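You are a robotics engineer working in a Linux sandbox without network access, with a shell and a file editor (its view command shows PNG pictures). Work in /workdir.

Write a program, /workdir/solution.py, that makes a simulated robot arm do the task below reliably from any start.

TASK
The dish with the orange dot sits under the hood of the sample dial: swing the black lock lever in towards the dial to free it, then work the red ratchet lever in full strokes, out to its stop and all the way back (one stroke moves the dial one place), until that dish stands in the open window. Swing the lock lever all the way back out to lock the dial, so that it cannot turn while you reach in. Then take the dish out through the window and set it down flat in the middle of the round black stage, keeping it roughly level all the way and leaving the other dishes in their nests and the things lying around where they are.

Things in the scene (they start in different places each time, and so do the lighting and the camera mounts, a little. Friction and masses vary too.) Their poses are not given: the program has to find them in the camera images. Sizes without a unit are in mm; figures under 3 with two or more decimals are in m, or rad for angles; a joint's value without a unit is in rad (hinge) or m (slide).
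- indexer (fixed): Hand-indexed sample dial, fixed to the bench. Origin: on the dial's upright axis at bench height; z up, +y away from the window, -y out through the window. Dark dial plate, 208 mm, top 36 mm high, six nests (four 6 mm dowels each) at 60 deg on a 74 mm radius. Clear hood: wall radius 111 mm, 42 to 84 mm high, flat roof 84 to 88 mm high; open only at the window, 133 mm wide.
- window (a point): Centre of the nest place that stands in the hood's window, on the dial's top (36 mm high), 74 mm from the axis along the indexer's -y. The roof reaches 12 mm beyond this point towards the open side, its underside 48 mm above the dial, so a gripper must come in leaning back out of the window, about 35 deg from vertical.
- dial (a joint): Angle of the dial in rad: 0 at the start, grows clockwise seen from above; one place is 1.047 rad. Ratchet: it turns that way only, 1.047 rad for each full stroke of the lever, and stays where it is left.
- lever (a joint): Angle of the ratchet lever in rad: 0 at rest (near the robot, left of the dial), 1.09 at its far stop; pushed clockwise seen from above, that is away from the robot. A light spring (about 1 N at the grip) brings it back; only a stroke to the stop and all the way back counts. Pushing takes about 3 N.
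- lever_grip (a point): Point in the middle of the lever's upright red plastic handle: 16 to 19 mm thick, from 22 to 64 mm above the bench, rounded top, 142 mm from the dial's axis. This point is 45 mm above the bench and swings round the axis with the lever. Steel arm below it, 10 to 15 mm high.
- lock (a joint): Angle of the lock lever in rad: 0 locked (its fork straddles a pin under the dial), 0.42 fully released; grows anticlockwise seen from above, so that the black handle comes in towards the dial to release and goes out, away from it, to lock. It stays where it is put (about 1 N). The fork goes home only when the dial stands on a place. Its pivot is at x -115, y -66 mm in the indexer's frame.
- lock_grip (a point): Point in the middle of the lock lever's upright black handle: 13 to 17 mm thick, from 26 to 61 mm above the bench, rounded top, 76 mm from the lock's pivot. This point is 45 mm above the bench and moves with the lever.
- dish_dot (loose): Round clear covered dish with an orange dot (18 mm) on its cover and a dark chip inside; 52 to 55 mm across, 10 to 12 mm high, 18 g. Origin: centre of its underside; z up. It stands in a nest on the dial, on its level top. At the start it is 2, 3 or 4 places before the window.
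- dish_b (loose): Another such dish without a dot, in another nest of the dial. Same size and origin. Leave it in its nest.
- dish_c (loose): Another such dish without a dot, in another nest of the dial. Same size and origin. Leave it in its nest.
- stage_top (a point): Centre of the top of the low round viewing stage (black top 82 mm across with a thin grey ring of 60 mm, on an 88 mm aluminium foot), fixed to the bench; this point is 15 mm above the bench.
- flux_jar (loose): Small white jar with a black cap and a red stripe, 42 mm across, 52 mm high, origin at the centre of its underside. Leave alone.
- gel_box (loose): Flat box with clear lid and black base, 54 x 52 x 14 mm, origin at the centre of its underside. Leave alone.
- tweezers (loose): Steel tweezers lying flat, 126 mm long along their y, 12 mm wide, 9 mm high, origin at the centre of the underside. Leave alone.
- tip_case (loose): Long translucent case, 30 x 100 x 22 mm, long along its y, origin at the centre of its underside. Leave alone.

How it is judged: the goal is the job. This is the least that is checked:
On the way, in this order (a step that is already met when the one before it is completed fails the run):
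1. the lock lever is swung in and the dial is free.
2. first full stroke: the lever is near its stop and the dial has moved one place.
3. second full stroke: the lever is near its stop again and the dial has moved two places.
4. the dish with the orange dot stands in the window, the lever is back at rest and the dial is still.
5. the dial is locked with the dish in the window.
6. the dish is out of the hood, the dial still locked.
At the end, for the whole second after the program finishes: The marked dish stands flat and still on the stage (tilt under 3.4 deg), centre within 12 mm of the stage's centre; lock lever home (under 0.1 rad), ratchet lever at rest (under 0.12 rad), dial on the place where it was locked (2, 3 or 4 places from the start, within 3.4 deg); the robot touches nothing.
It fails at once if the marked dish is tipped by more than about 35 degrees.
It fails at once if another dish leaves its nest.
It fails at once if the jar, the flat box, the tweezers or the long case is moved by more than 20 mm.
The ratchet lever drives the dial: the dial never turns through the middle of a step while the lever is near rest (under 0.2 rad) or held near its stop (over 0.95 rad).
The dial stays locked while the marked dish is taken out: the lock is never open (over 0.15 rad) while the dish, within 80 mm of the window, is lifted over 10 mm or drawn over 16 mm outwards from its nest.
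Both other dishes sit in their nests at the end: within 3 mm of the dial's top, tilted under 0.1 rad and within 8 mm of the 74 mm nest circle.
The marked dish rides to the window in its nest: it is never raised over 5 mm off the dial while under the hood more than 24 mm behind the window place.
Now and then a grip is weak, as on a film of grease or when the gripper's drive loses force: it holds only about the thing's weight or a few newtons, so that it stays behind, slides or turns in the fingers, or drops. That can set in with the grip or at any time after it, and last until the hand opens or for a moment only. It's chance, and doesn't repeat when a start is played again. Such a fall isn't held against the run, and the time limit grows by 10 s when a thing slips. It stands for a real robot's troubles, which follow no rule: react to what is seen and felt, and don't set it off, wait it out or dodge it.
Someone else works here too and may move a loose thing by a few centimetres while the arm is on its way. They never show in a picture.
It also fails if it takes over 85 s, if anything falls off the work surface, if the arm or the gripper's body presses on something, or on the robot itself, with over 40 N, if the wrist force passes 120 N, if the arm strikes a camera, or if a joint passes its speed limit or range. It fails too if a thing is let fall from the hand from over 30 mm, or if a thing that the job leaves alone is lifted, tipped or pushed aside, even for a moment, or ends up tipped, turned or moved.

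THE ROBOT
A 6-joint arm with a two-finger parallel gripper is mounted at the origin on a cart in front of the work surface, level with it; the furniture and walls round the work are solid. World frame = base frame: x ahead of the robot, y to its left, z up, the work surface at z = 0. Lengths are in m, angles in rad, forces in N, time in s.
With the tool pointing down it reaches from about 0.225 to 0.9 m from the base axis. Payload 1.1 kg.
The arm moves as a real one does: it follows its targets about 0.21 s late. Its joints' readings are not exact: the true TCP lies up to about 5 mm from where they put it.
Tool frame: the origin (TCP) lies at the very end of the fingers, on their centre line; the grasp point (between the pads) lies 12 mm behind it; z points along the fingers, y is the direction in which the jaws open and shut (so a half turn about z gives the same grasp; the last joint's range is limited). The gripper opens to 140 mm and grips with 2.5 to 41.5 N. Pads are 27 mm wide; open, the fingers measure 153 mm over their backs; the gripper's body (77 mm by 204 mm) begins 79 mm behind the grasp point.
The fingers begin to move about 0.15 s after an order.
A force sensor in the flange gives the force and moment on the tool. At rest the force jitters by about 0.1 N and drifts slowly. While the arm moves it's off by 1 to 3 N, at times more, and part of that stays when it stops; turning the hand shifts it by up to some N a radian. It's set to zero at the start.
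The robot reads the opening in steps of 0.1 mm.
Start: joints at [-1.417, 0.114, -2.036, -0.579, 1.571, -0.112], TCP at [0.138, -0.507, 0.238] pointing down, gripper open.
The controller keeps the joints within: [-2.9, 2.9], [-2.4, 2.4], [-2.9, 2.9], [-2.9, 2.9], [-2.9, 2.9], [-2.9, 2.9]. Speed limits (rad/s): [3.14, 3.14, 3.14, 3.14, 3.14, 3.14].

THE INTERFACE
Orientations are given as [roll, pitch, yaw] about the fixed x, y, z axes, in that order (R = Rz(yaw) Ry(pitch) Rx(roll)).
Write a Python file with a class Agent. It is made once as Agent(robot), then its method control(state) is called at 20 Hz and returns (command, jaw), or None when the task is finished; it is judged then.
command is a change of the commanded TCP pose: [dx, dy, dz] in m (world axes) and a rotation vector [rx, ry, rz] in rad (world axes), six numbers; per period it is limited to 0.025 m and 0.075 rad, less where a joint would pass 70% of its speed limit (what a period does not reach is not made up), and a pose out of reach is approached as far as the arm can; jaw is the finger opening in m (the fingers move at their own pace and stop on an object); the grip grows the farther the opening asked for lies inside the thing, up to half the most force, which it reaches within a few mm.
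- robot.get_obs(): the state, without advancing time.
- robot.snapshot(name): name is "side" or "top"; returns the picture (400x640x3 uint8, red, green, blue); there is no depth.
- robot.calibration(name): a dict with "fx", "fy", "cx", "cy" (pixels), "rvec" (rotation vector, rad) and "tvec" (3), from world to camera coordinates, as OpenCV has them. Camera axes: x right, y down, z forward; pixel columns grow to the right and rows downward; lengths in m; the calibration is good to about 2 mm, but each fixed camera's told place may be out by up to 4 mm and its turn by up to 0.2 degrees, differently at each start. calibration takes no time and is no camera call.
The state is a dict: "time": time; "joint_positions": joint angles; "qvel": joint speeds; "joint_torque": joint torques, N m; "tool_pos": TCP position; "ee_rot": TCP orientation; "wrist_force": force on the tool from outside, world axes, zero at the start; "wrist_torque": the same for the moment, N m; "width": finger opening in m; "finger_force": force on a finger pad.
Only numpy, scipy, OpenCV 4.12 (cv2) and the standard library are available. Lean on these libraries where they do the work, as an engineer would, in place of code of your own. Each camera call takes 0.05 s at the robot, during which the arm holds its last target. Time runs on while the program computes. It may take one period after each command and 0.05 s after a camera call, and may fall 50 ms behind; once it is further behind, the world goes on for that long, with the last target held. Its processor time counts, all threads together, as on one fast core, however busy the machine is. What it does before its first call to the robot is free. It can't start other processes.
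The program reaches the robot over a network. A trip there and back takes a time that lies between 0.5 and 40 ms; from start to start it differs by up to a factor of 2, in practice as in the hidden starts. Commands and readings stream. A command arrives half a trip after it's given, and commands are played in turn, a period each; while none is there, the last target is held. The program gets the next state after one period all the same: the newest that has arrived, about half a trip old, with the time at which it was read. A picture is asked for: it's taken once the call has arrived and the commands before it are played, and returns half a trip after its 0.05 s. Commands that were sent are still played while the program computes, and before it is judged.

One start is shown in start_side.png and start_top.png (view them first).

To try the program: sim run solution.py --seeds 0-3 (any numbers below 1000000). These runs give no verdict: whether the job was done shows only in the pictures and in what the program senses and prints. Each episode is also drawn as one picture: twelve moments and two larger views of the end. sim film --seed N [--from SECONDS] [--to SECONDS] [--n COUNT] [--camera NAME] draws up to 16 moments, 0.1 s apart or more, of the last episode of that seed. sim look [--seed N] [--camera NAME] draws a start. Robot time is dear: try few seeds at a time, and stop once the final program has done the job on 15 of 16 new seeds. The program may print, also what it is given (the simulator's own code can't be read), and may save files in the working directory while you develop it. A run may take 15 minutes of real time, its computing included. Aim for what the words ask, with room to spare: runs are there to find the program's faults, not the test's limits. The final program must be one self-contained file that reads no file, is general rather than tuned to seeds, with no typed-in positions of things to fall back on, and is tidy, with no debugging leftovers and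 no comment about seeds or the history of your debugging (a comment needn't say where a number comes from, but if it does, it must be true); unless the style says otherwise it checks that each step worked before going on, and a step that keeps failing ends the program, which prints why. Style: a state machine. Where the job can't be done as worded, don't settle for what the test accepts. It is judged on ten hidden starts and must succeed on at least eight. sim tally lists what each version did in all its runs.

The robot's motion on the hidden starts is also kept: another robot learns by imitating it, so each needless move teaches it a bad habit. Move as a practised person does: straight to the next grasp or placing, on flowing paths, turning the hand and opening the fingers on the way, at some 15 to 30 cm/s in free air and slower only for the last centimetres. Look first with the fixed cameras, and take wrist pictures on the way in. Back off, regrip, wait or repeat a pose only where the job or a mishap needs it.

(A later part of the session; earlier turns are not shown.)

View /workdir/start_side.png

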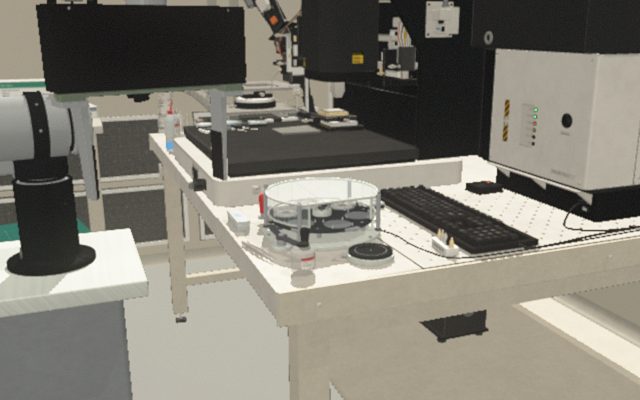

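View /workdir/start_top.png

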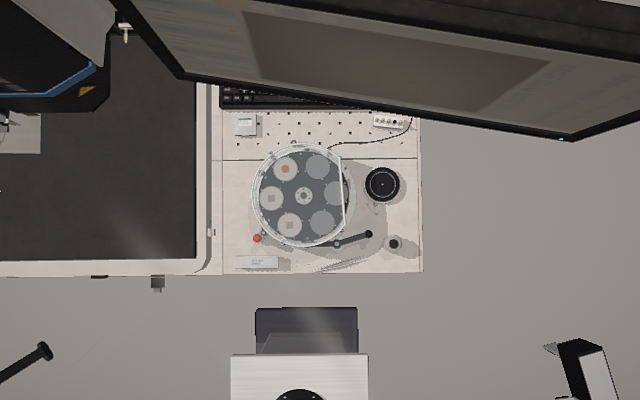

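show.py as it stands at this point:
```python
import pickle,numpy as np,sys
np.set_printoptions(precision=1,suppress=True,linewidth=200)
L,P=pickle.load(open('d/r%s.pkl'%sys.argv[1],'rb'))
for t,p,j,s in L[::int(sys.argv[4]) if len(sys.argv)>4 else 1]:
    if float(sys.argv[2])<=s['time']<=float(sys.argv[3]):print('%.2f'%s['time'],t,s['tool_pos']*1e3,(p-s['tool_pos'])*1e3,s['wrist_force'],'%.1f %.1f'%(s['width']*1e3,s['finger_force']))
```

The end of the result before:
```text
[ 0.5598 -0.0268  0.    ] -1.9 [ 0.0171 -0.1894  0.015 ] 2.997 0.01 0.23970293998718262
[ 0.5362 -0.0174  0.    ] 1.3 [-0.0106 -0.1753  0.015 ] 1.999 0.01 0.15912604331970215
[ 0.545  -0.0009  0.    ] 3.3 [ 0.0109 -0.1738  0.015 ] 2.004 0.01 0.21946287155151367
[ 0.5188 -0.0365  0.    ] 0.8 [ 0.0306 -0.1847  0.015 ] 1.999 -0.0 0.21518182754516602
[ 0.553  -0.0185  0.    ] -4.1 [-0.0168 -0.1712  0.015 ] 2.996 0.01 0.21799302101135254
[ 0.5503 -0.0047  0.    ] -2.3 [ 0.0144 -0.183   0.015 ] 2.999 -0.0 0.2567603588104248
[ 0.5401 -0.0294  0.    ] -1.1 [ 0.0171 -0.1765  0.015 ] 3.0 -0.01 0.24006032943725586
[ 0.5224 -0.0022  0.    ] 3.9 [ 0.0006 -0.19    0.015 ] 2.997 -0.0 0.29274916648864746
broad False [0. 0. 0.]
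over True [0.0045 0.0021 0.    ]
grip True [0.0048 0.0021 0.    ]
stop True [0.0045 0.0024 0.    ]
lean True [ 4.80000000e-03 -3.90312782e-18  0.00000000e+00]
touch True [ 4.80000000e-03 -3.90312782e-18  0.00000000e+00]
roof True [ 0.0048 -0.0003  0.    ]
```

```bash
cd /workdir; cat solution.py dbg_tail.py > dbg.py; sim run dbg.py --seeds 0-1
```

```text
seed 0: ran (28.96 s)
  peaks (forces smoothed over 0.04 s; joint_speed as a share of its limit): {'wrist_N': 23.44, 'joint_speed': 0.41}
  printed:
    id 383600
       fit [-0.3 -0.3] 0.9
       fit [2.1 0.6] 1.0
       places 2.997
     |survey ends 0.1 dF 0 w 139.7 ff 0.0
       axis [559.8 -26.8   0. ] yaw -1.9 stage [ 576.9 -216.2   15. ]
       fit [4.2 1.8] 0.92
       stop True err -2.0 |unlock ends 4.2 dF 10 w 15.7 ff 20.8
     |take_lever ends 6.6 dF 17 w 17.7 ff 20.8
       stop True err 1.7   stop True err -2.9   places 2.002
     |stroke ends 10.1 dF 14 w 17.7 ff 20.7
       stop True err 1.7   stop True err -3.0   places 1.005
     |stroke ends 13.7 dF 13 w 17.7 ff 20.8
       stop True err 1.7   stop True err -2.7   places 0.004
     |stroke ends 17.2 dF 13 w 17.7 ff 20.7
       stop True err -2.1 |lock ends 20.6 dF 15 w 15.7 ff 20.8
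       lock -0.01
       fit [ 0.  -1.8] 1.0
     |approach_dish ends 22.8 dF 6 w 72.0 ff 0.0
     |take_dish ends 24.5 dF 7 w 49.7 ff 20.8
       dish_to_tcp [ 0.2  5.6 10.2]
     |carry ends 25.9 dF 2 w 49.7 ff 20.8
     |set_down ends 27.6 dF 11 w 72.0 ff 0.0
     |inspect ends 27.6 dF 0 w 72.0 ff 0.0
    DONE [ 1.  -0.8  0. ]
seed 1: ran (25.31 s)
  peaks (forces smoothed over 0.04 s; joint_speed as a share of its limit): {'wrist_N': 20.4, 'joint_speed': 0.42}
  printed:
    id 464869
       fit [-0. -0.] 0.87
       fit [-0.6 -0.3] 1.0
       places 1.998
     |survey ends 0.1 dF 0 w 139.7 ff 0.0
       axis [536.2 -17.4   0. ] yaw 1.3 stage [ 525.6 -192.7   15. ]
       fit [-0.9  6. ] 0.95
       stop True err -2.1 |unlock ends 4.2 dF 8 w 15.7 ff 20.8
     |take_lever ends 6.6 dF 17 w 17.7 ff 20.8
       stop True err 1.9   stop True err -1.9   places 1.003
     |stroke ends 10.1 dF 15 w 17.7 ff 20.8
       stop True err 2.0   stop True err -1.6   places 0.002
     |stroke ends 13.5 dF 16 w 17.7 ff 20.8
       stop True err -2.6 |lock ends 17.0 dF 15 w 15.7 ff 20.8
       lock -0.01
       fit [ 0.6 -1.5] 1.0
     |approach_dish ends 19.2 dF 8 w 72.0 ff 0.0
     |take_dish ends 21.0 dF 8 w 49.5 ff 20.8
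       dish_to_tcp [-0.1  5.6 10.2]
     |carry ends 22.3 dF 1 w 49.5 ff 20.7
     |set_down ends 23.9 dF 12 w 72.0 ff 0.0
     |inspect ends 24.0 dF 0 w 72.0 ff 0.0
    DONE [ 0.2 -0.6  0. ]
seed 0 drawn, picture: /workdir/pics/film_11_0.png
seed 1 drawn, picture: /workdir/pics/film_11_1.png
2 run
```

View /workdir/pics/film_11_0.png

```bash
cd /workdir; python3 show.py 383600 2 11 2; echo; python3 show.py 383600 17 23 2;  python3 show.py 383600 23 28
```

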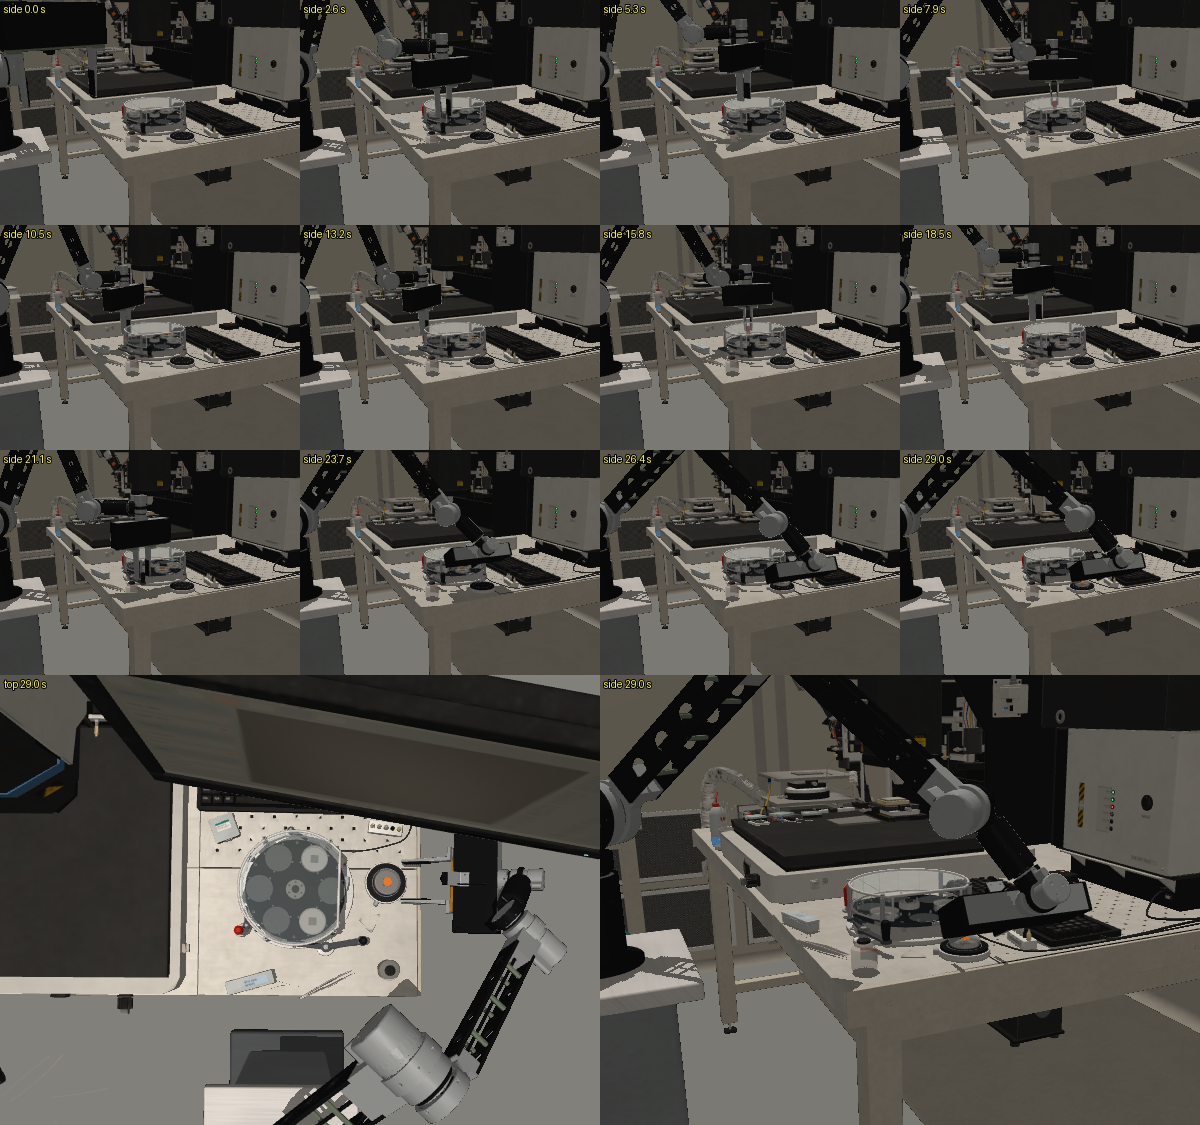

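```text
2.00 unlock [ 406.7 -217.7  125. ] [ 42.   45.4 -20.6] [ 0.  -0.3 -0.2] 34.0 0.0
2.10 unlock [ 424.2 -198.9  117.6] [ 31.2  33.8 -26.3] [ 0.1 -0.   0.4] 34.0 0.0
2.20 unlock [ 439.2 -182.9  109. ] [ 17.4  19.1 -27.6] [-0.3  0.4  0.3] 34.0 0.0
2.30 unlock [ 448.5 -172.2   98.2] [  8.2   8.5 -20.2] [0.6 1.3 0.4] 34.0 0.0
2.40 unlock [ 452.7 -166.8   88.2] [  4.    3.1 -10.2] [ 0.5  0.4 -0.9] 34.0 0.0
2.50 unlock [ 454.6 -165.1   82.5] [ 1.9  1.3 -5.2] [ 0.4 -0.2 -0.8] 34.0 0.0
2.65 unlock [ 456.  -164.8   80. ] [-1.3  0.3 -8.4] [ 1.  -0.1 -0.1] 34.0 0.0
2.75 unlock [ 456.9 -165.3   79. ] [ -3.9  -0.  -16.5] [ 0.4  0.  -0.1] 34.0 0.0
2.85 unlock [ 456.9 -165.5   75. ] [ -4.5  -0.1 -21.6] [ 0.7 -0.7  0.7] 34.0 0.0
2.95 unlock [ 455.1 -165.5   67.1] [ -2.6   0.  -22.1] [0.9 0.2 0.8] 34.0 0.0
3.05 unlock [ 453.6 -165.8   58. ] [ -1.2   0.2 -16. ] [ 1.1 -0.5  0.2] 34.0 0.0
3.15 unlock [ 452.8 -165.9   49.9] [-0.3  0.3 -7.9] [ 0.6 -0.3 -0.7] 34.0 0.0
3.25 unlock [ 452.3 -165.9   45.2] [ 0.2  0.4 -3.2] [ 0.6 -0.3  0.3] 34.0 0.0
3.35 unlock [ 452.6 -166.2   43.8] [-0.1  0.6 -1.8] [ 0.3 -0.2  0.4] 20.9 0.0
3.45 unlock [ 452.7 -166.3   43.5] [-0.2  0.8 -1.5] [-1.1  1.1  2.6] 15.7 20.8
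3.55 unlock [ 452.8 -166.3   43.5] [ 2.6  1.4 -1.5] [-1.4  1.6  3.7] 15.7 20.8
3.65 unlock [ 453.  -166.3   43.4] [10.   3.6 -1.4] [-1.4  2.2  6. ] 15.7 20.8
3.75 unlock [ 455.5 -165.8   43.4] [15.6  6.3 -1.4] [-1.6  3.3  5. ] 15.7 20.7
3.85 unlock [ 460.8 -164.3   43.4] [17.6  8.8 -1.4] [-1.9  2.7  5.9] 15.7 20.7
3.95 unlock [ 467.6 -161.8   43.4] [14.1  8.5 -1.4] [-3.3  3.2  5.3] 15.7 20.7
4.05 unlock [ 474.2 -158.7   43.3] [ 8.6  6.1 -1.3] [-4.3  3.4  6.1] 15.7 20.7
4.15 unlock [ 478.5 -156.2   43.3] [ 5.2  4.3 -1.3] [-5.5  3.5  6.7] 15.7 20.7
4.25 take_lever [ 480.5 -155.    43.2] [-0.4  0.6 -1.2] [-10.4   1.4  11.4] 15.7 20.8
4.35 take_lever [ 480.6 -155.    43.1] [-0.5  0.6 -1.1] [-13.9   0.7  13.3] 15.7 20.7
4.45 take_lever [ 480.8 -154.7   42.9] [-0.7  0.3 -0.9] [-2.9  0.5 -0.4] 20.4 0.0
4.55 take_lever [ 480.6 -154.9   42.7] [-0.5  0.4  2.7] [-3.   0.2 -0. ] 32.1 0.0
4.65 take_lever [ 480.6 -155.    42.8] [-0.5  0.6 12.9] [-3.2  0.1 -0.5] 33.7 0.0
4.75 take_lever [ 479.8 -154.8   45.1] [ 0.3  0.4 27.7] [-3.2 -0.5 -0.7] 34.0 0.0
4.85 take_lever [ 478.9 -154.5   52.9] [ 1.1  2.  43.7] [-2.9 -0.5 -1.6] 34.0 0.0
4.95 take_lever [ 479.2 -154.6   67.3] [ 0.4 17.7 51.3] [-2.5  0.2 -1.3] 34.0 0.0
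5.05 take_lever [ 479.5 -152.5   87.3] [-0.9 42.2 37.7] [-3.  -1.2 -1. ] 34.0 0.0
5.15 take_lever [ 480.4 -141.5  107.3] [-2.8 58.9 17.7] [-5.4 -1.2 -0.8] 34.0 0.0
5.25 take_lever [ 481.4 -121.8  120. ] [-4.7 66.9  5. ] [-3.1 -2.5  0.8] 34.0 0.0
5.35 take_lever [480.4 -96.9 124.5] [-4.6 69.6  0.5] [-2.8 -0.3  1.1] 34.0 0.0
5.45 take_lever [479.2 -70.1 125.9] [-4.4 70.5 -0.9] [-3.6 -0.1  0.3] 34.0 0.0
5.55 take_lever [478.2 -42.7 126.4] [-4.3 70.9 -1.4] [-3.2  0.6  1.2] 34.0 0.0
5.65 take_lever [477.1 -15.2 126.4] [-4.2 70.9 -2.9] [-3.9 -0.3  0.5] 34.0 0.0
5.75 take_lever [476.1  12.5 126.4] [ -4.   66.1 -17.1] [-2.9 -0.6  0.3] 34.0 0.0
5.85 take_lever [475.9  39.5 124.9] [ -4.   46.5 -41. ] [-3.1  0.   0.3] 34.0 0.0
5.95 take_lever [476.1  61.8 115.1] [ -4.2  24.2 -51.7] [-2.1  0.8  1.5] 34.0 0.0
6.05 take_lever [475.1  75.   96.3] [ -3.2  11.1 -46.6] [-3.5  0.8  0.4] 34.0 0.0
6.15 take_lever [473.8  80.8  76.3] [ -1.9   5.3 -33.4] [-3.4  0.9  0.3] 34.0 0.0
6.25 take_lever [472.9  83.   60.5] [ -1.    3.1 -18.5] [-4.   0.2 -0.3] 34.0 0.0
6.35 take_lever [472.4  83.8  50.7] [-0.5  2.2 -8.7] [-3.4  0.1  0. ] 34.0 0.0
6.45 take_lever [472.5  84.4  46.4] [-0.6  1.7 -4.4] [-3.5  0.3 -0.1] 29.2 0.0
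6.55 take_lever [472.7  84.7  45. ] [-0.8  1.4 -3. ] [-5.2 -0.3  4.5] 18.0 17.3
6.65 stroke [473.4  85.1  45. ] [ 1.   2.7 -3. ] [-5.2  0.4  6.6] 17.7 20.7
6.75 stroke [473.8  85.4  45. ] [ 8.5  7.5 -3. ] [-5.  -0.   8.6] 17.7 20.7
6.85 stroke [476.1  87.   45. ] [19.5 13.  -3. ] [-4.4 -0.3  7.6] 17.7 20.7
6.95 stroke [482.2  90.8  45. ] [28.4 15.2 -3. ] [-6.5 -0.2  8.7] 17.7 20.7
7.05 stroke [492.5  96.4  44.9] [33.7 13.8 -2.9] [-5.4  0.3  9. ] 17.7 20.7
7.15 stroke [505.6 102.1  44.9] [36.5 10.6 -2.9] [-3.8  0.9  9.2] 17.7 20.7
7.25 stroke [520.3 106.6  44.9] [38.   6.7 -2.9] [-3.5 -0.1  6.4] 17.7 20.7
7.35 stroke [535.7 109.6  44.8] [38.7  2.5 -2.8] [-1.2 -0.9  8.1] 17.7 20.7
7.45 stroke [551.5 110.9  44.8] [38.8 -1.9 -2.8] [-1.3 -2.4  6.9] 17.7 20.7
7.55 stroke [567.3 110.4  44.7] [37.9 -6.  -2.7] [-0.1 -4.7  7.3] 17.7 20.7
7.65 stroke [582.9 108.1  44.7] [31.9 -7.7 -2.7] [-1.4 -6.9  7.9] 17.7 20.7
7.75 stroke [597.3 104.4  44.7] [21.3 -5.8 -2.7] [-1.1 -7.4  9. ] 17.7 20.7
7.85 stroke [608.2 100.5  44.6] [11.5 -2.4 -2.6] [-0.1 -8.5  9.6] 17.7 20.7
7.95 stroke [614.5  97.7  44.6] [ 6.2 -0.2 -2.6] [-1.5 -9.2  9.8] 17.7 20.8
8.05 stroke [617.8  96.2  44.6] [ 4.   0.8 -2.6] [-3.1 -8.6 11.3] 17.7 20.8
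8.15 stroke [618.9  95.6  44.5] [ 0.4  2.6 -2.5] [-8.1 -8.9 15.7] 17.7 20.8
8.25 stroke [619.5  95.4  44.5] [-5.8  5.6 -2.5] [-9.8 -9.4 17.5] 17.7 20.8
8.35 stroke [619.1  95.6  44.5] [-17.2  10.1  -2.5] [-6.7 -9.  15.8] 17.7 20.8
8.45 stroke [615.8  97.1  44.6] [-29.6  12.9  -2.6] [ 0.6 -7.5  9.7] 17.7 20.8
8.55 stroke [607.1 100.9  44.6] [-37.   11.7  -2.6] [ 1.4 -6.3  8.9] 17.7 20.8
8.65 stroke [594.3 105.3  44.7] [-40.5   8.   -2.7] [ 1.4 -6.2  7.7] 17.7 20.7
8.75 stroke [579.6 108.7  44.7] [-42.1   3.5  -2.7] [ 2.4 -2.6  8.2] 17.7 20.7
8.85 stroke [564.  110.6  44.8] [-42.5  -1.4  -2.8] [-0.1 -1.3  7.2] 17.7 20.7
8.95 stroke [548.1 110.7  44.8] [-42.2  -6.3  -2.8] [-1.9 -1.6  7.6] 17.7 20.7
9.05 stroke [532.2 109.1  44.8] [-41.1 -11.3  -2.8] [-2.  -2.1  8.6] 17.7 20.7
9.15 stroke [516.5 105.6  44.9] [-37.4 -14.6  -2.9] [-1.3  0.3  9. ] 17.7 20.7
9.25 stroke [501.7 100.6  44.9] [-28.7 -13.7  -2.9] [-3.   0.7  9.5] 17.7 20.7
9.35 stroke [489.3  94.8  44.9] [-17.9  -9.1  -2.9] [-3.4  0.6  9. ] 17.7 20.7
9.45 stroke [481.2  90.2  45. ] [-10.7  -5.2  -3. ] [-4.1 -0.3  9.5] 17.7 20.8
9.55 stroke [476.8  87.5  45. ] [-7.3 -3.2 -3. ] [-4.6 -0.5  8.9] 17.7 20.7
9.65 stroke [474.5  85.9  45. ] [-6.  -2.4 -3. ] [-4.6 -1.5  9.7] 17.7 20.8
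9.75 stroke [473.   84.9  45. ] [-5.4 -2.1 -3. ] [-4.9 -1.3  9.5] 17.7 20.8
9.85 stroke [471.8  84.   45. ] [-5.2 -2.  -3. ] [-4.7 -0.6 10.4] 17.7 20.7
9.95 stroke [471.1  83.5  45. ] [-5.4 -2.2 -3. ] [-2.1  0.8  6.5] 17.7 20.8
10.05 stroke [470.6  83.   45.1] [-0.4  1.7 -3.1] [0.1 2.3 3.1] 17.7 20.8
10.21 stroke [469.9  82.5  45.1] [ 5.   5.7 -3.1] [2.6 3.9 1.8] 17.7 20.7
10.31 stroke [471.2  83.5  45. ] [13.8 11.1 -3. ] [-3.5  0.9  8.2] 17.7 20.7
10.41 stroke [475.2  86.3  45. ] [23.8 15.2 -3. ] [-5.5  0.9  9.5] 17.7 20.8
10.51 stroke [483.3  91.4  44.9] [30.4 15.6 -2.9] [-5.8  0.6 10.5] 17.7 20.8
10.61 stroke [494.9  97.5  44.9] [34.2 13.4 -2.9] [-4.2  0.7  9.9] 17.7 20.7
10.71 stroke [508.4 103.   44.9] [36.2  9.9 -2.9] [-3.5  0.2 10.5] 17.7 20.7
10.81 stroke [523.  107.2  44.8] [37.4  6.  -2.8] [-3.  -0.7  9.2] 17.7 20.7
10.91 stroke [538.2 109.9  44.8] [37.9  2.  -2.8] [-0.2 -1.   8.2] 17.7 20.7

17.06 stroke [471.   83.3  45. ] [-5.3 -2.  -3. ] [-1.   1.6  7.9] 17.7 20.8
17.21 lock [470.2  82.7  45. ] [-0.5  1.7 -3. ] [1.8 3.2 3.5] 17.7 20.8
17.31 lock [470.3  82.8  45.1] [-0.6  1.7 -3.1] [0.5 3.3 2.3] 17.7 20.7
17.41 lock [468.6  82.6  43.3] [ 1.1  1.9 -0.4] [-3.4 -0.4 -0.6] 29.7 0.0
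17.51 lock [468.   82.9  42.4] [1.8 1.6 7.3] [-3.7 -0.9 -0.8] 33.4 0.0
17.61 lock [467.9  83.1  42.8] [ 1.9  1.4 20.4] [-3.9  0.2 -1.4] 34.0 0.0
17.71 lock [468.1  83.3  47.9] [ 1.6  1.1 35.6] [-4.3  0.4 -1.1] 34.0 0.0
17.81 lock [468.7  83.4  59.2] [ 1.4 -6.1 49.5] [-3.5 -0.  -1. ] 34.0 0.0
17.91 lock [469.   83.1  76.3] [  2.2 -28.2  47.1] [-3.5  1.2 -1.2] 34.0 0.0
18.01 lock [470.4  76.9  97.3] [  2.2 -49.4  27.7] [-3.9  1.7 -0.7] 34.0 0.0
18.11 lock [472.4  61.1 114. ] [  1.6 -61.1  11. ] [-3.9  1.1  0.1] 34.0 0.0
18.21 lock [473.6  38.6 121.8] [  1.8 -66.1   3.2] [-4.7  0.3 -0.4] 34.0 0.0
18.31 lock [474.5  13.  124.4] [  2.3 -68.1   0.6] [-3.8  0.  -0. ] 34.0 0.0
18.41 lock [475.7 -13.7 125.5] [  2.5 -68.9  -0.5] [-3.9  0.5  0.6] 34.0 0.0
18.51 lock [477.3 -40.9 126.4] [  2.3 -69.2  -1.4] [-3.7  0.5 -0.4] 34.0 0.0
18.61 lock [478.7 -68.3 126.6] [  2.2 -68.2  -8.4] [-4.   1.7 -0.8] 34.0 0.0
18.71 lock [480.3 -95.6 126.1] [  1.4 -55.9 -30. ] [-3.   0.7  0.8] 34.0 0.0
18.81 lock [ 482.  -121.   120.3] [ -0.3 -32.3 -47.8] [-2.4  1.3  1.2] 34.0 0.0
18.91 lock [ 483.1 -139.   105.2] [ -1.4 -14.4 -49.7] [-2.8 -0.7  0.1] 34.0 0.0
19.01 lock [ 483.6 -148.    85.6] [ -1.9  -5.3 -40.2] [-3.5 -0.9 -0.7] 34.0 0.0
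19.11 lock [ 482.9 -151.4   67.5] [ -1.2  -2.  -25.5] [-3.5 -0.  -0.3] 34.0 0.0
19.21 lock [ 482.4 -152.5   54.7] [ -0.6  -0.8 -12.7] [-3.2  0.4 -0.1] 34.0 0.0
19.31 lock [ 482.3 -153.    48. ] [-0.5 -0.3 -6. ] [-4.   0.1 -0.7] 34.0 0.0
19.41 lock [ 482.3 -153.7   45.5] [-0.6  0.3 -3.5] [-6.8 -0.6  2.4] 20.9 2.8
19.51 lock [ 480.8 -155.3   44.5] [ 0.9  2.  -2.5] [-12.7  -1.   10.8] 15.7 20.8
19.61 lock [ 480.8 -155.3   44.4] [-1.5  0.3 -2.4] [-12.9   0.1  11.6] 15.7 20.7
19.71 lock [ 480.8 -155.3   44.4] [-8.5 -3.5 -2.4] [-11.8   0.6  11.9] 15.7 20.8
19.81 lock [ 480.2 -155.7   44.5] [-15.8  -6.5  -2.5] [-5.5  2.7  8.2] 15.7 20.8
19.91 lock [ 476.  -158.3   44.5] [-19.6  -6.4  -2.5] [-4.6  1.4  8.7] 15.7 20.7
20.01 lock [ 469.5 -161.6   44.6] [-17.   -3.9  -2.6] [-3.2  1.1  6.7] 15.7 20.7
20.11 lock [ 462.7 -164.3   44.6] [-11.4  -1.5  -2.6] [-1.6 -0.7  7.2] 15.7 20.7
20.21 lock [ 457.9 -165.7   44.6] [-7.8 -0.2 -2.6] [-2.2  0.6  7.4] 15.7 20.7
20.31 lock [ 455.  -166.4   44.6] [-6.1  0.4 -2.6] [-1.3  1.   7.5] 15.7 20.7
20.41 lock [ 453.2 -166.8   44.6] [-5.4  0.6 -2.6] [-1.2  0.8  7.7] 15.7 20.8
20.51 lock [ 451.7 -167.1   44.6] [-5.2  0.7 -2.6] [-0.8  0.4  7.4] 15.7 20.7
20.61 approach_dish [ 450.6 -167.3   44.7] [-0.2  1.4 -2.7] [2.2 0.9 5.4] 15.7 20.8
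20.71 approach_dish [ 450.5 -167.2   44.7] [-0.1  1.3 -2.7] [5.4 0.9 1.3] 15.7 20.7
20.81 approach_dish [ 449.6 -167.3   44. ] [ 0.8  1.4 -2. ] [ 0.1 -0.5 -0.2] 20.4 0.0
20.91 approach_dish [ 448.7 -166.8   42.6] [1.7 0.9 2.8] [ 0.6 -0.2 -0.8] 32.0 0.0
21.01 approach_dish [ 448.8 -166.8   42.4] [ 1.6  0.9 13.3] [ 0.6  0.  -0.5] 33.7 0.0
21.11 approach_dish [ 448.8 -166.5   44.8] [ 1.9  0.6 28.2] [ 1.3 -0.1 -0.6] 34.0 0.0
21.21 approach_dish [ 449.2 -166.4   53.1] [ 9.3  0.1 34.5] [ 1.  -0.3 -0.1] 34.0 0.0
21.31 approach_dish [ 451.3 -166.3   66.8] [14.3 -0.4 23.5] [-0.7  0.4 -0.8] 34.0 0.0
21.41 approach_dish [ 457.  -165.2   79.1] [17.8 -2.  11.4] [0.6 1.9 0.8] 34.0 0.0
21.51 approach_dish [ 463.9 -165.4   85.8] [21.4 -2.3  3.7] [0.  0.8 0.4] 34.0 0.0
21.61 approach_dish [ 472.1 -166.    88.9] [23.6 -2.3 -0.4] [0.3 0.5 1.6] 47.5 0.0
21.71 approach_dish [ 481.4 -166.6   89.4] [24.8 -2.3 -2. ] [ 0.3 -0.4  2.3] 66.7 0.0
21.81 approach_dish [ 491.1 -167.    88.9] [25.5 -2.4 -2.5] [ 1.5 -0.3  3.3] 71.3 0.0
21.91 approach_dish [ 501.2 -167.4   88. ] [25.9 -2.5 -2.7] [ 1.1 -1.2  5.8] 71.9 0.0
22.01 approach_dish [ 511.4 -167.9   87.2] [24.9 -1.4 -3.4] [ 1.4 -0.6  5.5] 72.0 0.0
22.11 approach_dish [ 521.6 -168.2   86.3] [21.5  1.7 -4.5] [ 1.7 -2.8  6. ] 72.0 0.0
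22.21 approach_dish [ 530.8 -167.7   85.1] [19.8 11.8 -8.6] [ 1.8 -2.8  5.9] 72.0 0.0
22.31 approach_dish [ 538.9 -165.7   82.7] [ 13.   22.3 -11.7] [ 2.1 -4.   6.9] 72.0 0.0
22.41 approach_dish [ 545.5 -159.8   78.2] [  6.5  22.7 -10. ] [ 2.4 -4.8  6.6] 72.0 0.0
22.51 approach_dish [ 549.2 -150.6   74.3] [ 2.8 14.4 -6.4] [ 2.3 -4.   7.6] 72.0 0.0
22.61 approach_dish [ 550.9 -143.    72. ] [ 1.1  6.8 -4.1] [ 1.1 -4.3  7.5] 72.0 0.0
22.71 approach_dish [ 551.7 -139.3   70.7] [ 0.3  3.1 -2.7] [ 2.7 -4.2  7. ] 72.0 0.0
22.86 take_dish [ 552.2 -137.7   69.7] [-0.1  4.5 -2.8] [ 2.5 -3.8  7.3] 72.0 0.0
22.96 take_dish [ 552.3 -137.1   69.2] [ 0.1 12.2 -5.2] [ 1.8 -4.3  7.4] 72.0 0.0
23.01 take_dish [ 552.5 -136.2   68.7] [ 0.1 15.8 -6.3] [ 1.6 -4.6  8. ] 72.0 0.0
23.06 take_dish [ 552.6 -134.4   67.9] [ 0.1 18.5 -7.1] [ 1.7 -5.4  8.1] 72.0 0.0
23.11 take_dish [ 552.6 -131.6   66.8] [ 0.2 20.3 -7.5] [ 1.7 -4.7  7.7] 72.0 0.0
23.16 take_dish [ 552.6 -128.2   65.4] [ 0.4 21.3 -7.8] [ 1.5 -4.1  7.3] 72.0 0.0
23.21 take_dish [ 552.6 -124.2   63.8] [ 0.5 21.7 -8.1] [ 1.7 -3.9  7.9] 72.0 0.0
23.26 take_dish [ 552.6 -120.    62.2] [ 0.6 21.6 -8.4] [ 1.7 -4.3  7.7] 72.0 0.0
23.31 take_dish [ 552.7 -115.7   60.6] [ 0.6 20.  -8.1] [ 1.9 -4.1  7.3] 72.0 0.0
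23.36 take_dish [ 552.8 -111.3   59. ] [ 0.5 16.9 -7.1] [ 2.1 -4.2  7.3] 72.0 0.0
23.41 take_dish [ 553.  -107.2   57.6] [ 0.4 12.7 -6.2] [ 2.3 -4.3  7.3] 72.0 0.0
23.46 take_dish [ 553.1 -103.5   56.3] [ 0.3  9.  -5.5] [ 2.2 -4.1  7.8] 72.0 0.0
23.51 take_dish [ 553.2 -100.6   55.2] [ 0.2  6.1 -5.1] [ 2.  -3.5  7.3] 72.0 0.0
23.56 take_dish [553.3 -98.6  54.4] [ 0.   4.1 -4.8] [ 2.9 -4.2  7.3] 72.0 0.0
23.61 take_dish [553.5 -97.3  53.5] [-0.1  2.9 -4.6] [ 2.3 -4.8  6.9] 72.0 0.0
23.66 take_dish [553.6 -96.6  52.7] [-0.2  2.1 -4.4] [ 1.8 -4.9  7.2] 72.0 0.0
23.71 take_dish [553.6 -96.2  52. ] [-0.2  1.7 -4.2] [ 1.6 -4.9  7.6] 72.0 0.0
23.76 take_dish [553.6 -95.9  51.2] [-0.3  1.5 -4.1] [ 2.1 -4.4  7.6] 72.0 0.0
23.81 take_dish [553.6 -95.8  50.5] [-0.2  1.3 -4. ] [ 2.3 -4.4  7.4] 72.0 0.0
23.86 take_dish [553.6 -95.7  49.8] [-0.2  1.2 -3.9] [ 2.3 -4.5  7.2] 72.0 0.0
23.91 take_dish [553.6 -95.6  49.2] [-0.2  1.1 -3.9] [ 2.3 -4.5  7.3] 72.0 0.0
23.96 take_dish [553.6 -95.5  48.5] [-0.2  1.1 -3.8] [ 2.5 -4.   7.1] 72.0 0.0
24.01 take_dish [553.5 -95.5  47.9] [-0.2  1.  -3.8] [ 1.9 -4.3  7.2] 72.0 0.0
24.06 take_dish [553.5 -95.4  47.3] [-0.2  1.  -3.8] [ 2.2 -4.3  6.7] 72.0 0.0
24.11 take_dish [553.5 -95.4  46.7] [-0.2  0.9 -3.7] [ 2.5 -4.   7.3] 72.0 0.0
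24.16 take_dish [553.6 -95.4  46.2] [-0.3  0.9  0.7] [ 1.2 -4.5 10.8] 72.0 1.6
24.21 take_dish [553.8 -95.3  46. ] [-0.4  0.9  0.9] [ 0.3 -4.8 14.3] 72.0 3.5
24.26 take_dish [553.8 -95.4  45.9] [-0.5  0.9  1. ] [ 0.3 -4.9 14.4] 72.0 3.5
24.31 take_dish [553.8 -95.4  46. ] [-0.5  0.9  0.9] [ 0.4 -4.9 13.4] 72.0 3.0
24.36 take_dish [554.  -95.4  46.2] [-0.6  0.9  0.7] [ 2.7 -4.5 10.3] 67.2 1.4
24.41 take_dish [554.  -95.4  46.3] [-0.6  0.9  0.6] [ 2.7 -4.5  9.1] 58.6 0.7
24.46 take_dish [553.7 -95.3  46.4] [-0.4  0.8  0.5] [ 2.4 -4.7  7.9] 50.0 20.9
24.51 carry [553.5 -95.2  46.5] [-0.2  0.8  1. ] [ 2.2 -4.6  7.5] 49.7 20.8
24.56 carry [553.4 -95.2  46.6] [-0.   0.7  2.8] [ 2.1 -4.   7.3] 49.7 20.8
24.61 carry [553.4 -95.2  46.8] [-0.   0.7  5.5] [ 2.5 -3.9  7.4] 49.7 20.7
24.66 carry [553.3 -95.1  47.2] [0.1 0.7 7. ] [ 2.  -3.7  7.2] 49.7 20.7
24.71 carry [553.2 -95.1  48.1] [0.1 0.6 6.8] [ 1.6 -4.2  6.8] 49.7 20.7
24.76 carry [553.1 -95.   49.4] [0.2 0.5 5.5] [ 1.3 -3.9  6.4] 49.7 20.8
24.81 carry [553.1 -95.   51.1] [0.3 0.5 3.8] [ 1.6 -3.8  6.9] 49.7 20.8
24.86 carry [553.1 -95.   52.6] [ 0.2 -0.2  2.6] [ 2.5 -4.1  6.8] 49.7 20.8
24.91 carry [553.2 -95.   53.7] [ 0.1 -2.5  2.2] [ 1.7 -4.   6.9] 49.7 20.8
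24.96 carry [553.1 -95.   54.4] [ 0.  -6.5  2.6] [ 1.9 -4.1  6.7] 49.7 20.8
25.01 carry [552.9 -94.9  54.9] [  0.  -12.1   3.6] [ 1.9 -4.5  6.7] 49.7 20.7
25.06 carry [552.8 -95.3  55.3] [ -0.1 -18.8   4.7] [ 2.3 -3.9  6.5] 49.7 20.7
25.11 carry [552.8 -97.   56. ] [ -0.4 -25.7   5.4] [ 2.4 -3.4  6. ] 49.7 20.7
25.16 carry [ 552.8 -100.    57.1] [ -0.7 -31.2   5.3] [ 2.  -3.8  6.9] 49.7 20.7
25.21 carry [ 552.9 -104.7   58.6] [ -1.1 -35.2   4.2] [ 2.3 -3.7  7.4] 49.7 20.8
25.26 carry [ 553.1 -110.8   60.2] [ -1.5 -37.8   2.7] [ 2.5 -4.3  7.2] 49.7 20.8
25.31 carry [ 553.2 -117.8   61.6] [ -1.2 -39.4   1. ] [ 2.2 -3.4  7.6] 49.7 20.7
25.36 carry [ 553.2 -125.4   62.6] [  0.  -40.4  -0.6] [ 1.8 -4.   7.4] 49.7 20.8
25.41 carry [ 553.1 -133.4   63.3] [  2.2 -40.8  -2.3] [ 2.  -2.7  7. ] 49.7 20.8
25.46 carry [ 553.2 -141.6   63.7] [  5.  -40.6  -4. ] [ 1.5 -3.5  6.7] 49.7 20.8
25.51 carry [ 553.6 -150.    63.7] [  8.2 -40.   -5.7] [ 2.2 -4.6  7.1] 49.7 20.7
25.56 carry [ 554.5 -158.4   63.5] [ 11.2 -39.   -7.7] [ 2.1 -3.9  6.6] 49.7 20.7
25.61 carry [ 556.1 -166.7   62.9] [ 13.1 -37.2 -11.6] [ 2.3 -4.3  6.7] 49.7 20.8
25.66 carry [ 558.3 -174.9   62. ] [ 13.2 -33.2 -16.9] [ 1.4 -3.3  7.1] 49.7 20.7
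25.71 carry [ 561.1 -182.8   60.5] [ 11.4 -27.2 -21.3] [ 1.  -3.6  7.8] 49.7 20.8
25.76 carry [ 564.2 -190.3   58.2] [  8.6 -20.3 -23.6] [ 2.1 -3.9  8.7] 49.7 20.8
25.81 carry [ 567.1 -196.8   54.8] [  5.8 -13.9 -23.2] [ 1.9 -4.7  7.6] 49.7 20.8
25.86 carry [ 569.3 -201.8   50.5] [  3.6  -8.8 -20.3] [ 2.3 -4.2  7.4] 49.7 20.8
25.91 set_down [ 570.7 -205.3   45.7] [  2.2  -5.4 -16.1] [ 2.7 -4.3  7.5] 49.7 20.8
25.96 set_down [ 571.3 -207.3   41.2] [  1.6  -3.3 -12.2] [ 2.6 -5.   7.5] 49.7 20.8
26.01 set_down [ 571.3 -208.3   37.5] [ 1.5 -2.4 -9.1] [ 1.7 -4.1  7.6] 49.7 20.7
26.06 set_down [ 571.5 -209.    34.8] [ 1.4 -1.7 -7. ] [ 1.8 -4.4  7.5] 49.7 20.8
26.11 set_down [ 571.9 -209.6   33. ] [ 1.  -1.1 -5.8] [ 2.6 -4.6  7.5] 49.7 20.8
26.16 set_down [ 572.3 -210.1   31.8] [ 0.6 -0.6 -5.2] [ 2.5 -4.9  6.5] 49.7 20.8
26.21 set_down [ 572.6 -210.5   30.9] [ 0.3 -0.2 -4.9] [ 1.9 -4.6  6.8] 49.7 20.7
26.26 set_down [ 572.8 -210.8   30.1] [ 0.1  0.1 -4.7] [ 1.9 -4.3  7. ] 49.7 20.8
26.31 set_down [ 572.9 -210.9   29.4] [-0.1  0.3 -4.6] [ 2.  -4.4  6.7] 49.7 20.7
26.36 set_down [ 573.  -211.1   28.6] [-0.1  0.4 -4.5] [ 1.9 -4.6  7. ] 49.7 20.7
26.41 set_down [ 573.  -211.2   27.9] [-0.1  0.5 -4.3] [ 1.8 -4.5  7.1] 49.7 20.7
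26.46 set_down [ 573.  -211.2   27.2] [-0.1  0.5 -4.2] [ 1.8 -4.4  7.3] 49.7 20.8
26.51 set_down [ 573.  -211.3   26.5] [-0.1  0.6 -4.1] [ 1.9 -4.3  7.5] 49.7 20.7
26.56 set_down [ 573.  -211.3   25.8] [-0.1  0.6 -4. ] [ 2.  -4.   7.2] 49.7 20.7
26.61 set_down [ 573.  -211.3   25.3] [-0.1  0.7  0. ] [-0.2 -3.6 13.3] 49.7 21.4
26.66 set_down [ 573.  -211.4   25.2] [-0.2  0.7  0.1] [-2.7 -2.4 17.2] 49.7 21.6
26.71 set_down [ 573.  -211.3   25.2] [-0.2  0.7  0.1] [-2.6 -2.6 16.8] 49.7 21.6
26.76 set_down [ 573.  -211.3   25.2] [-0.2  0.7  0.1] [-2.5 -2.7 16.5] 49.7 21.6
26.81 set_down [ 573.1 -211.5   25.2] [-0.2  0.8  0.1] [ 1.2 -4.6  9.5] 54.3 1.0
26.86 set_down [ 573.1 -211.5   25.2] [-0.3  0.8  0.1] [ 1.  -4.6  9.5] 63.1 1.0
26.91 set_down [ 573.1 -211.5   25.2] [-0.3  0.1  0.5] [ 1.  -4.5  9.4] 68.8 1.1
26.96 set_down [ 573.1 -211.5   25.2] [-0.4 -2.   1.6] [ 1.2 -4.6  9.4] 70.8 0.9
27.01 set_down [ 573.1 -211.5   25.2] [-0.5 -5.5  3.5] [ 1.6 -4.5  8.8] 71.6 0.7
27.06 set_down [ 573.  -211.7   25.3] [ -0.5 -10.3   5.9] [ 2.  -4.   7.5] 71.9 0.2
27.11 set_down [ 572.7 -212.4   25.8] [ -0.4 -15.9   8.9] [ 2.6 -3.8  6.8] 72.0 0.0
27.16 set_down [ 572.6 -214.    26.8] [ -0.5 -20.7  11.3] [ 2.2 -3.9  7.1] 72.0 0.0
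27.21 set_down [ 572.5 -216.8   28.4] [ -0.6 -22.8  12.2] [ 1.5 -3.5  6.9] 72.0 0.0
27.26 set_down [ 572.5 -220.8   30.8] [ -0.7 -22.4  11.7] [ 2.8 -3.5  6.3] 72.0 0.0
27.31 set_down [ 572.7 -225.7   33.7] [ -0.9 -19.6   9.9] [ 2.5 -3.9  5.9] 72.0 0.0
27.36 set_down [ 572.9 -230.9   36.8] [ -1.1 -15.    7.3] [ 1.9 -4.2  7. ] 72.0 0.0
27.41 set_down [ 573.  -235.8   39.5] [ -1.2 -10.2   4.6] [ 2.2 -4.1  7.6] 72.0 0.0
27.46 set_down [ 572.9 -239.7   41.5] [-1.2 -6.3  2.6] [ 1.7 -4.2  7.8] 72.0 0.0
27.51 set_down [ 572.7 -242.5   42.8] [-0.9 -3.5  1.2] [ 2.5 -3.7  7.9] 72.0 0.0
27.56 inspect [ 572.4 -244.3   43.6] [-0.7 -1.7  0.5] [ 2.  -4.1  7.3] 72.0 0.0
```

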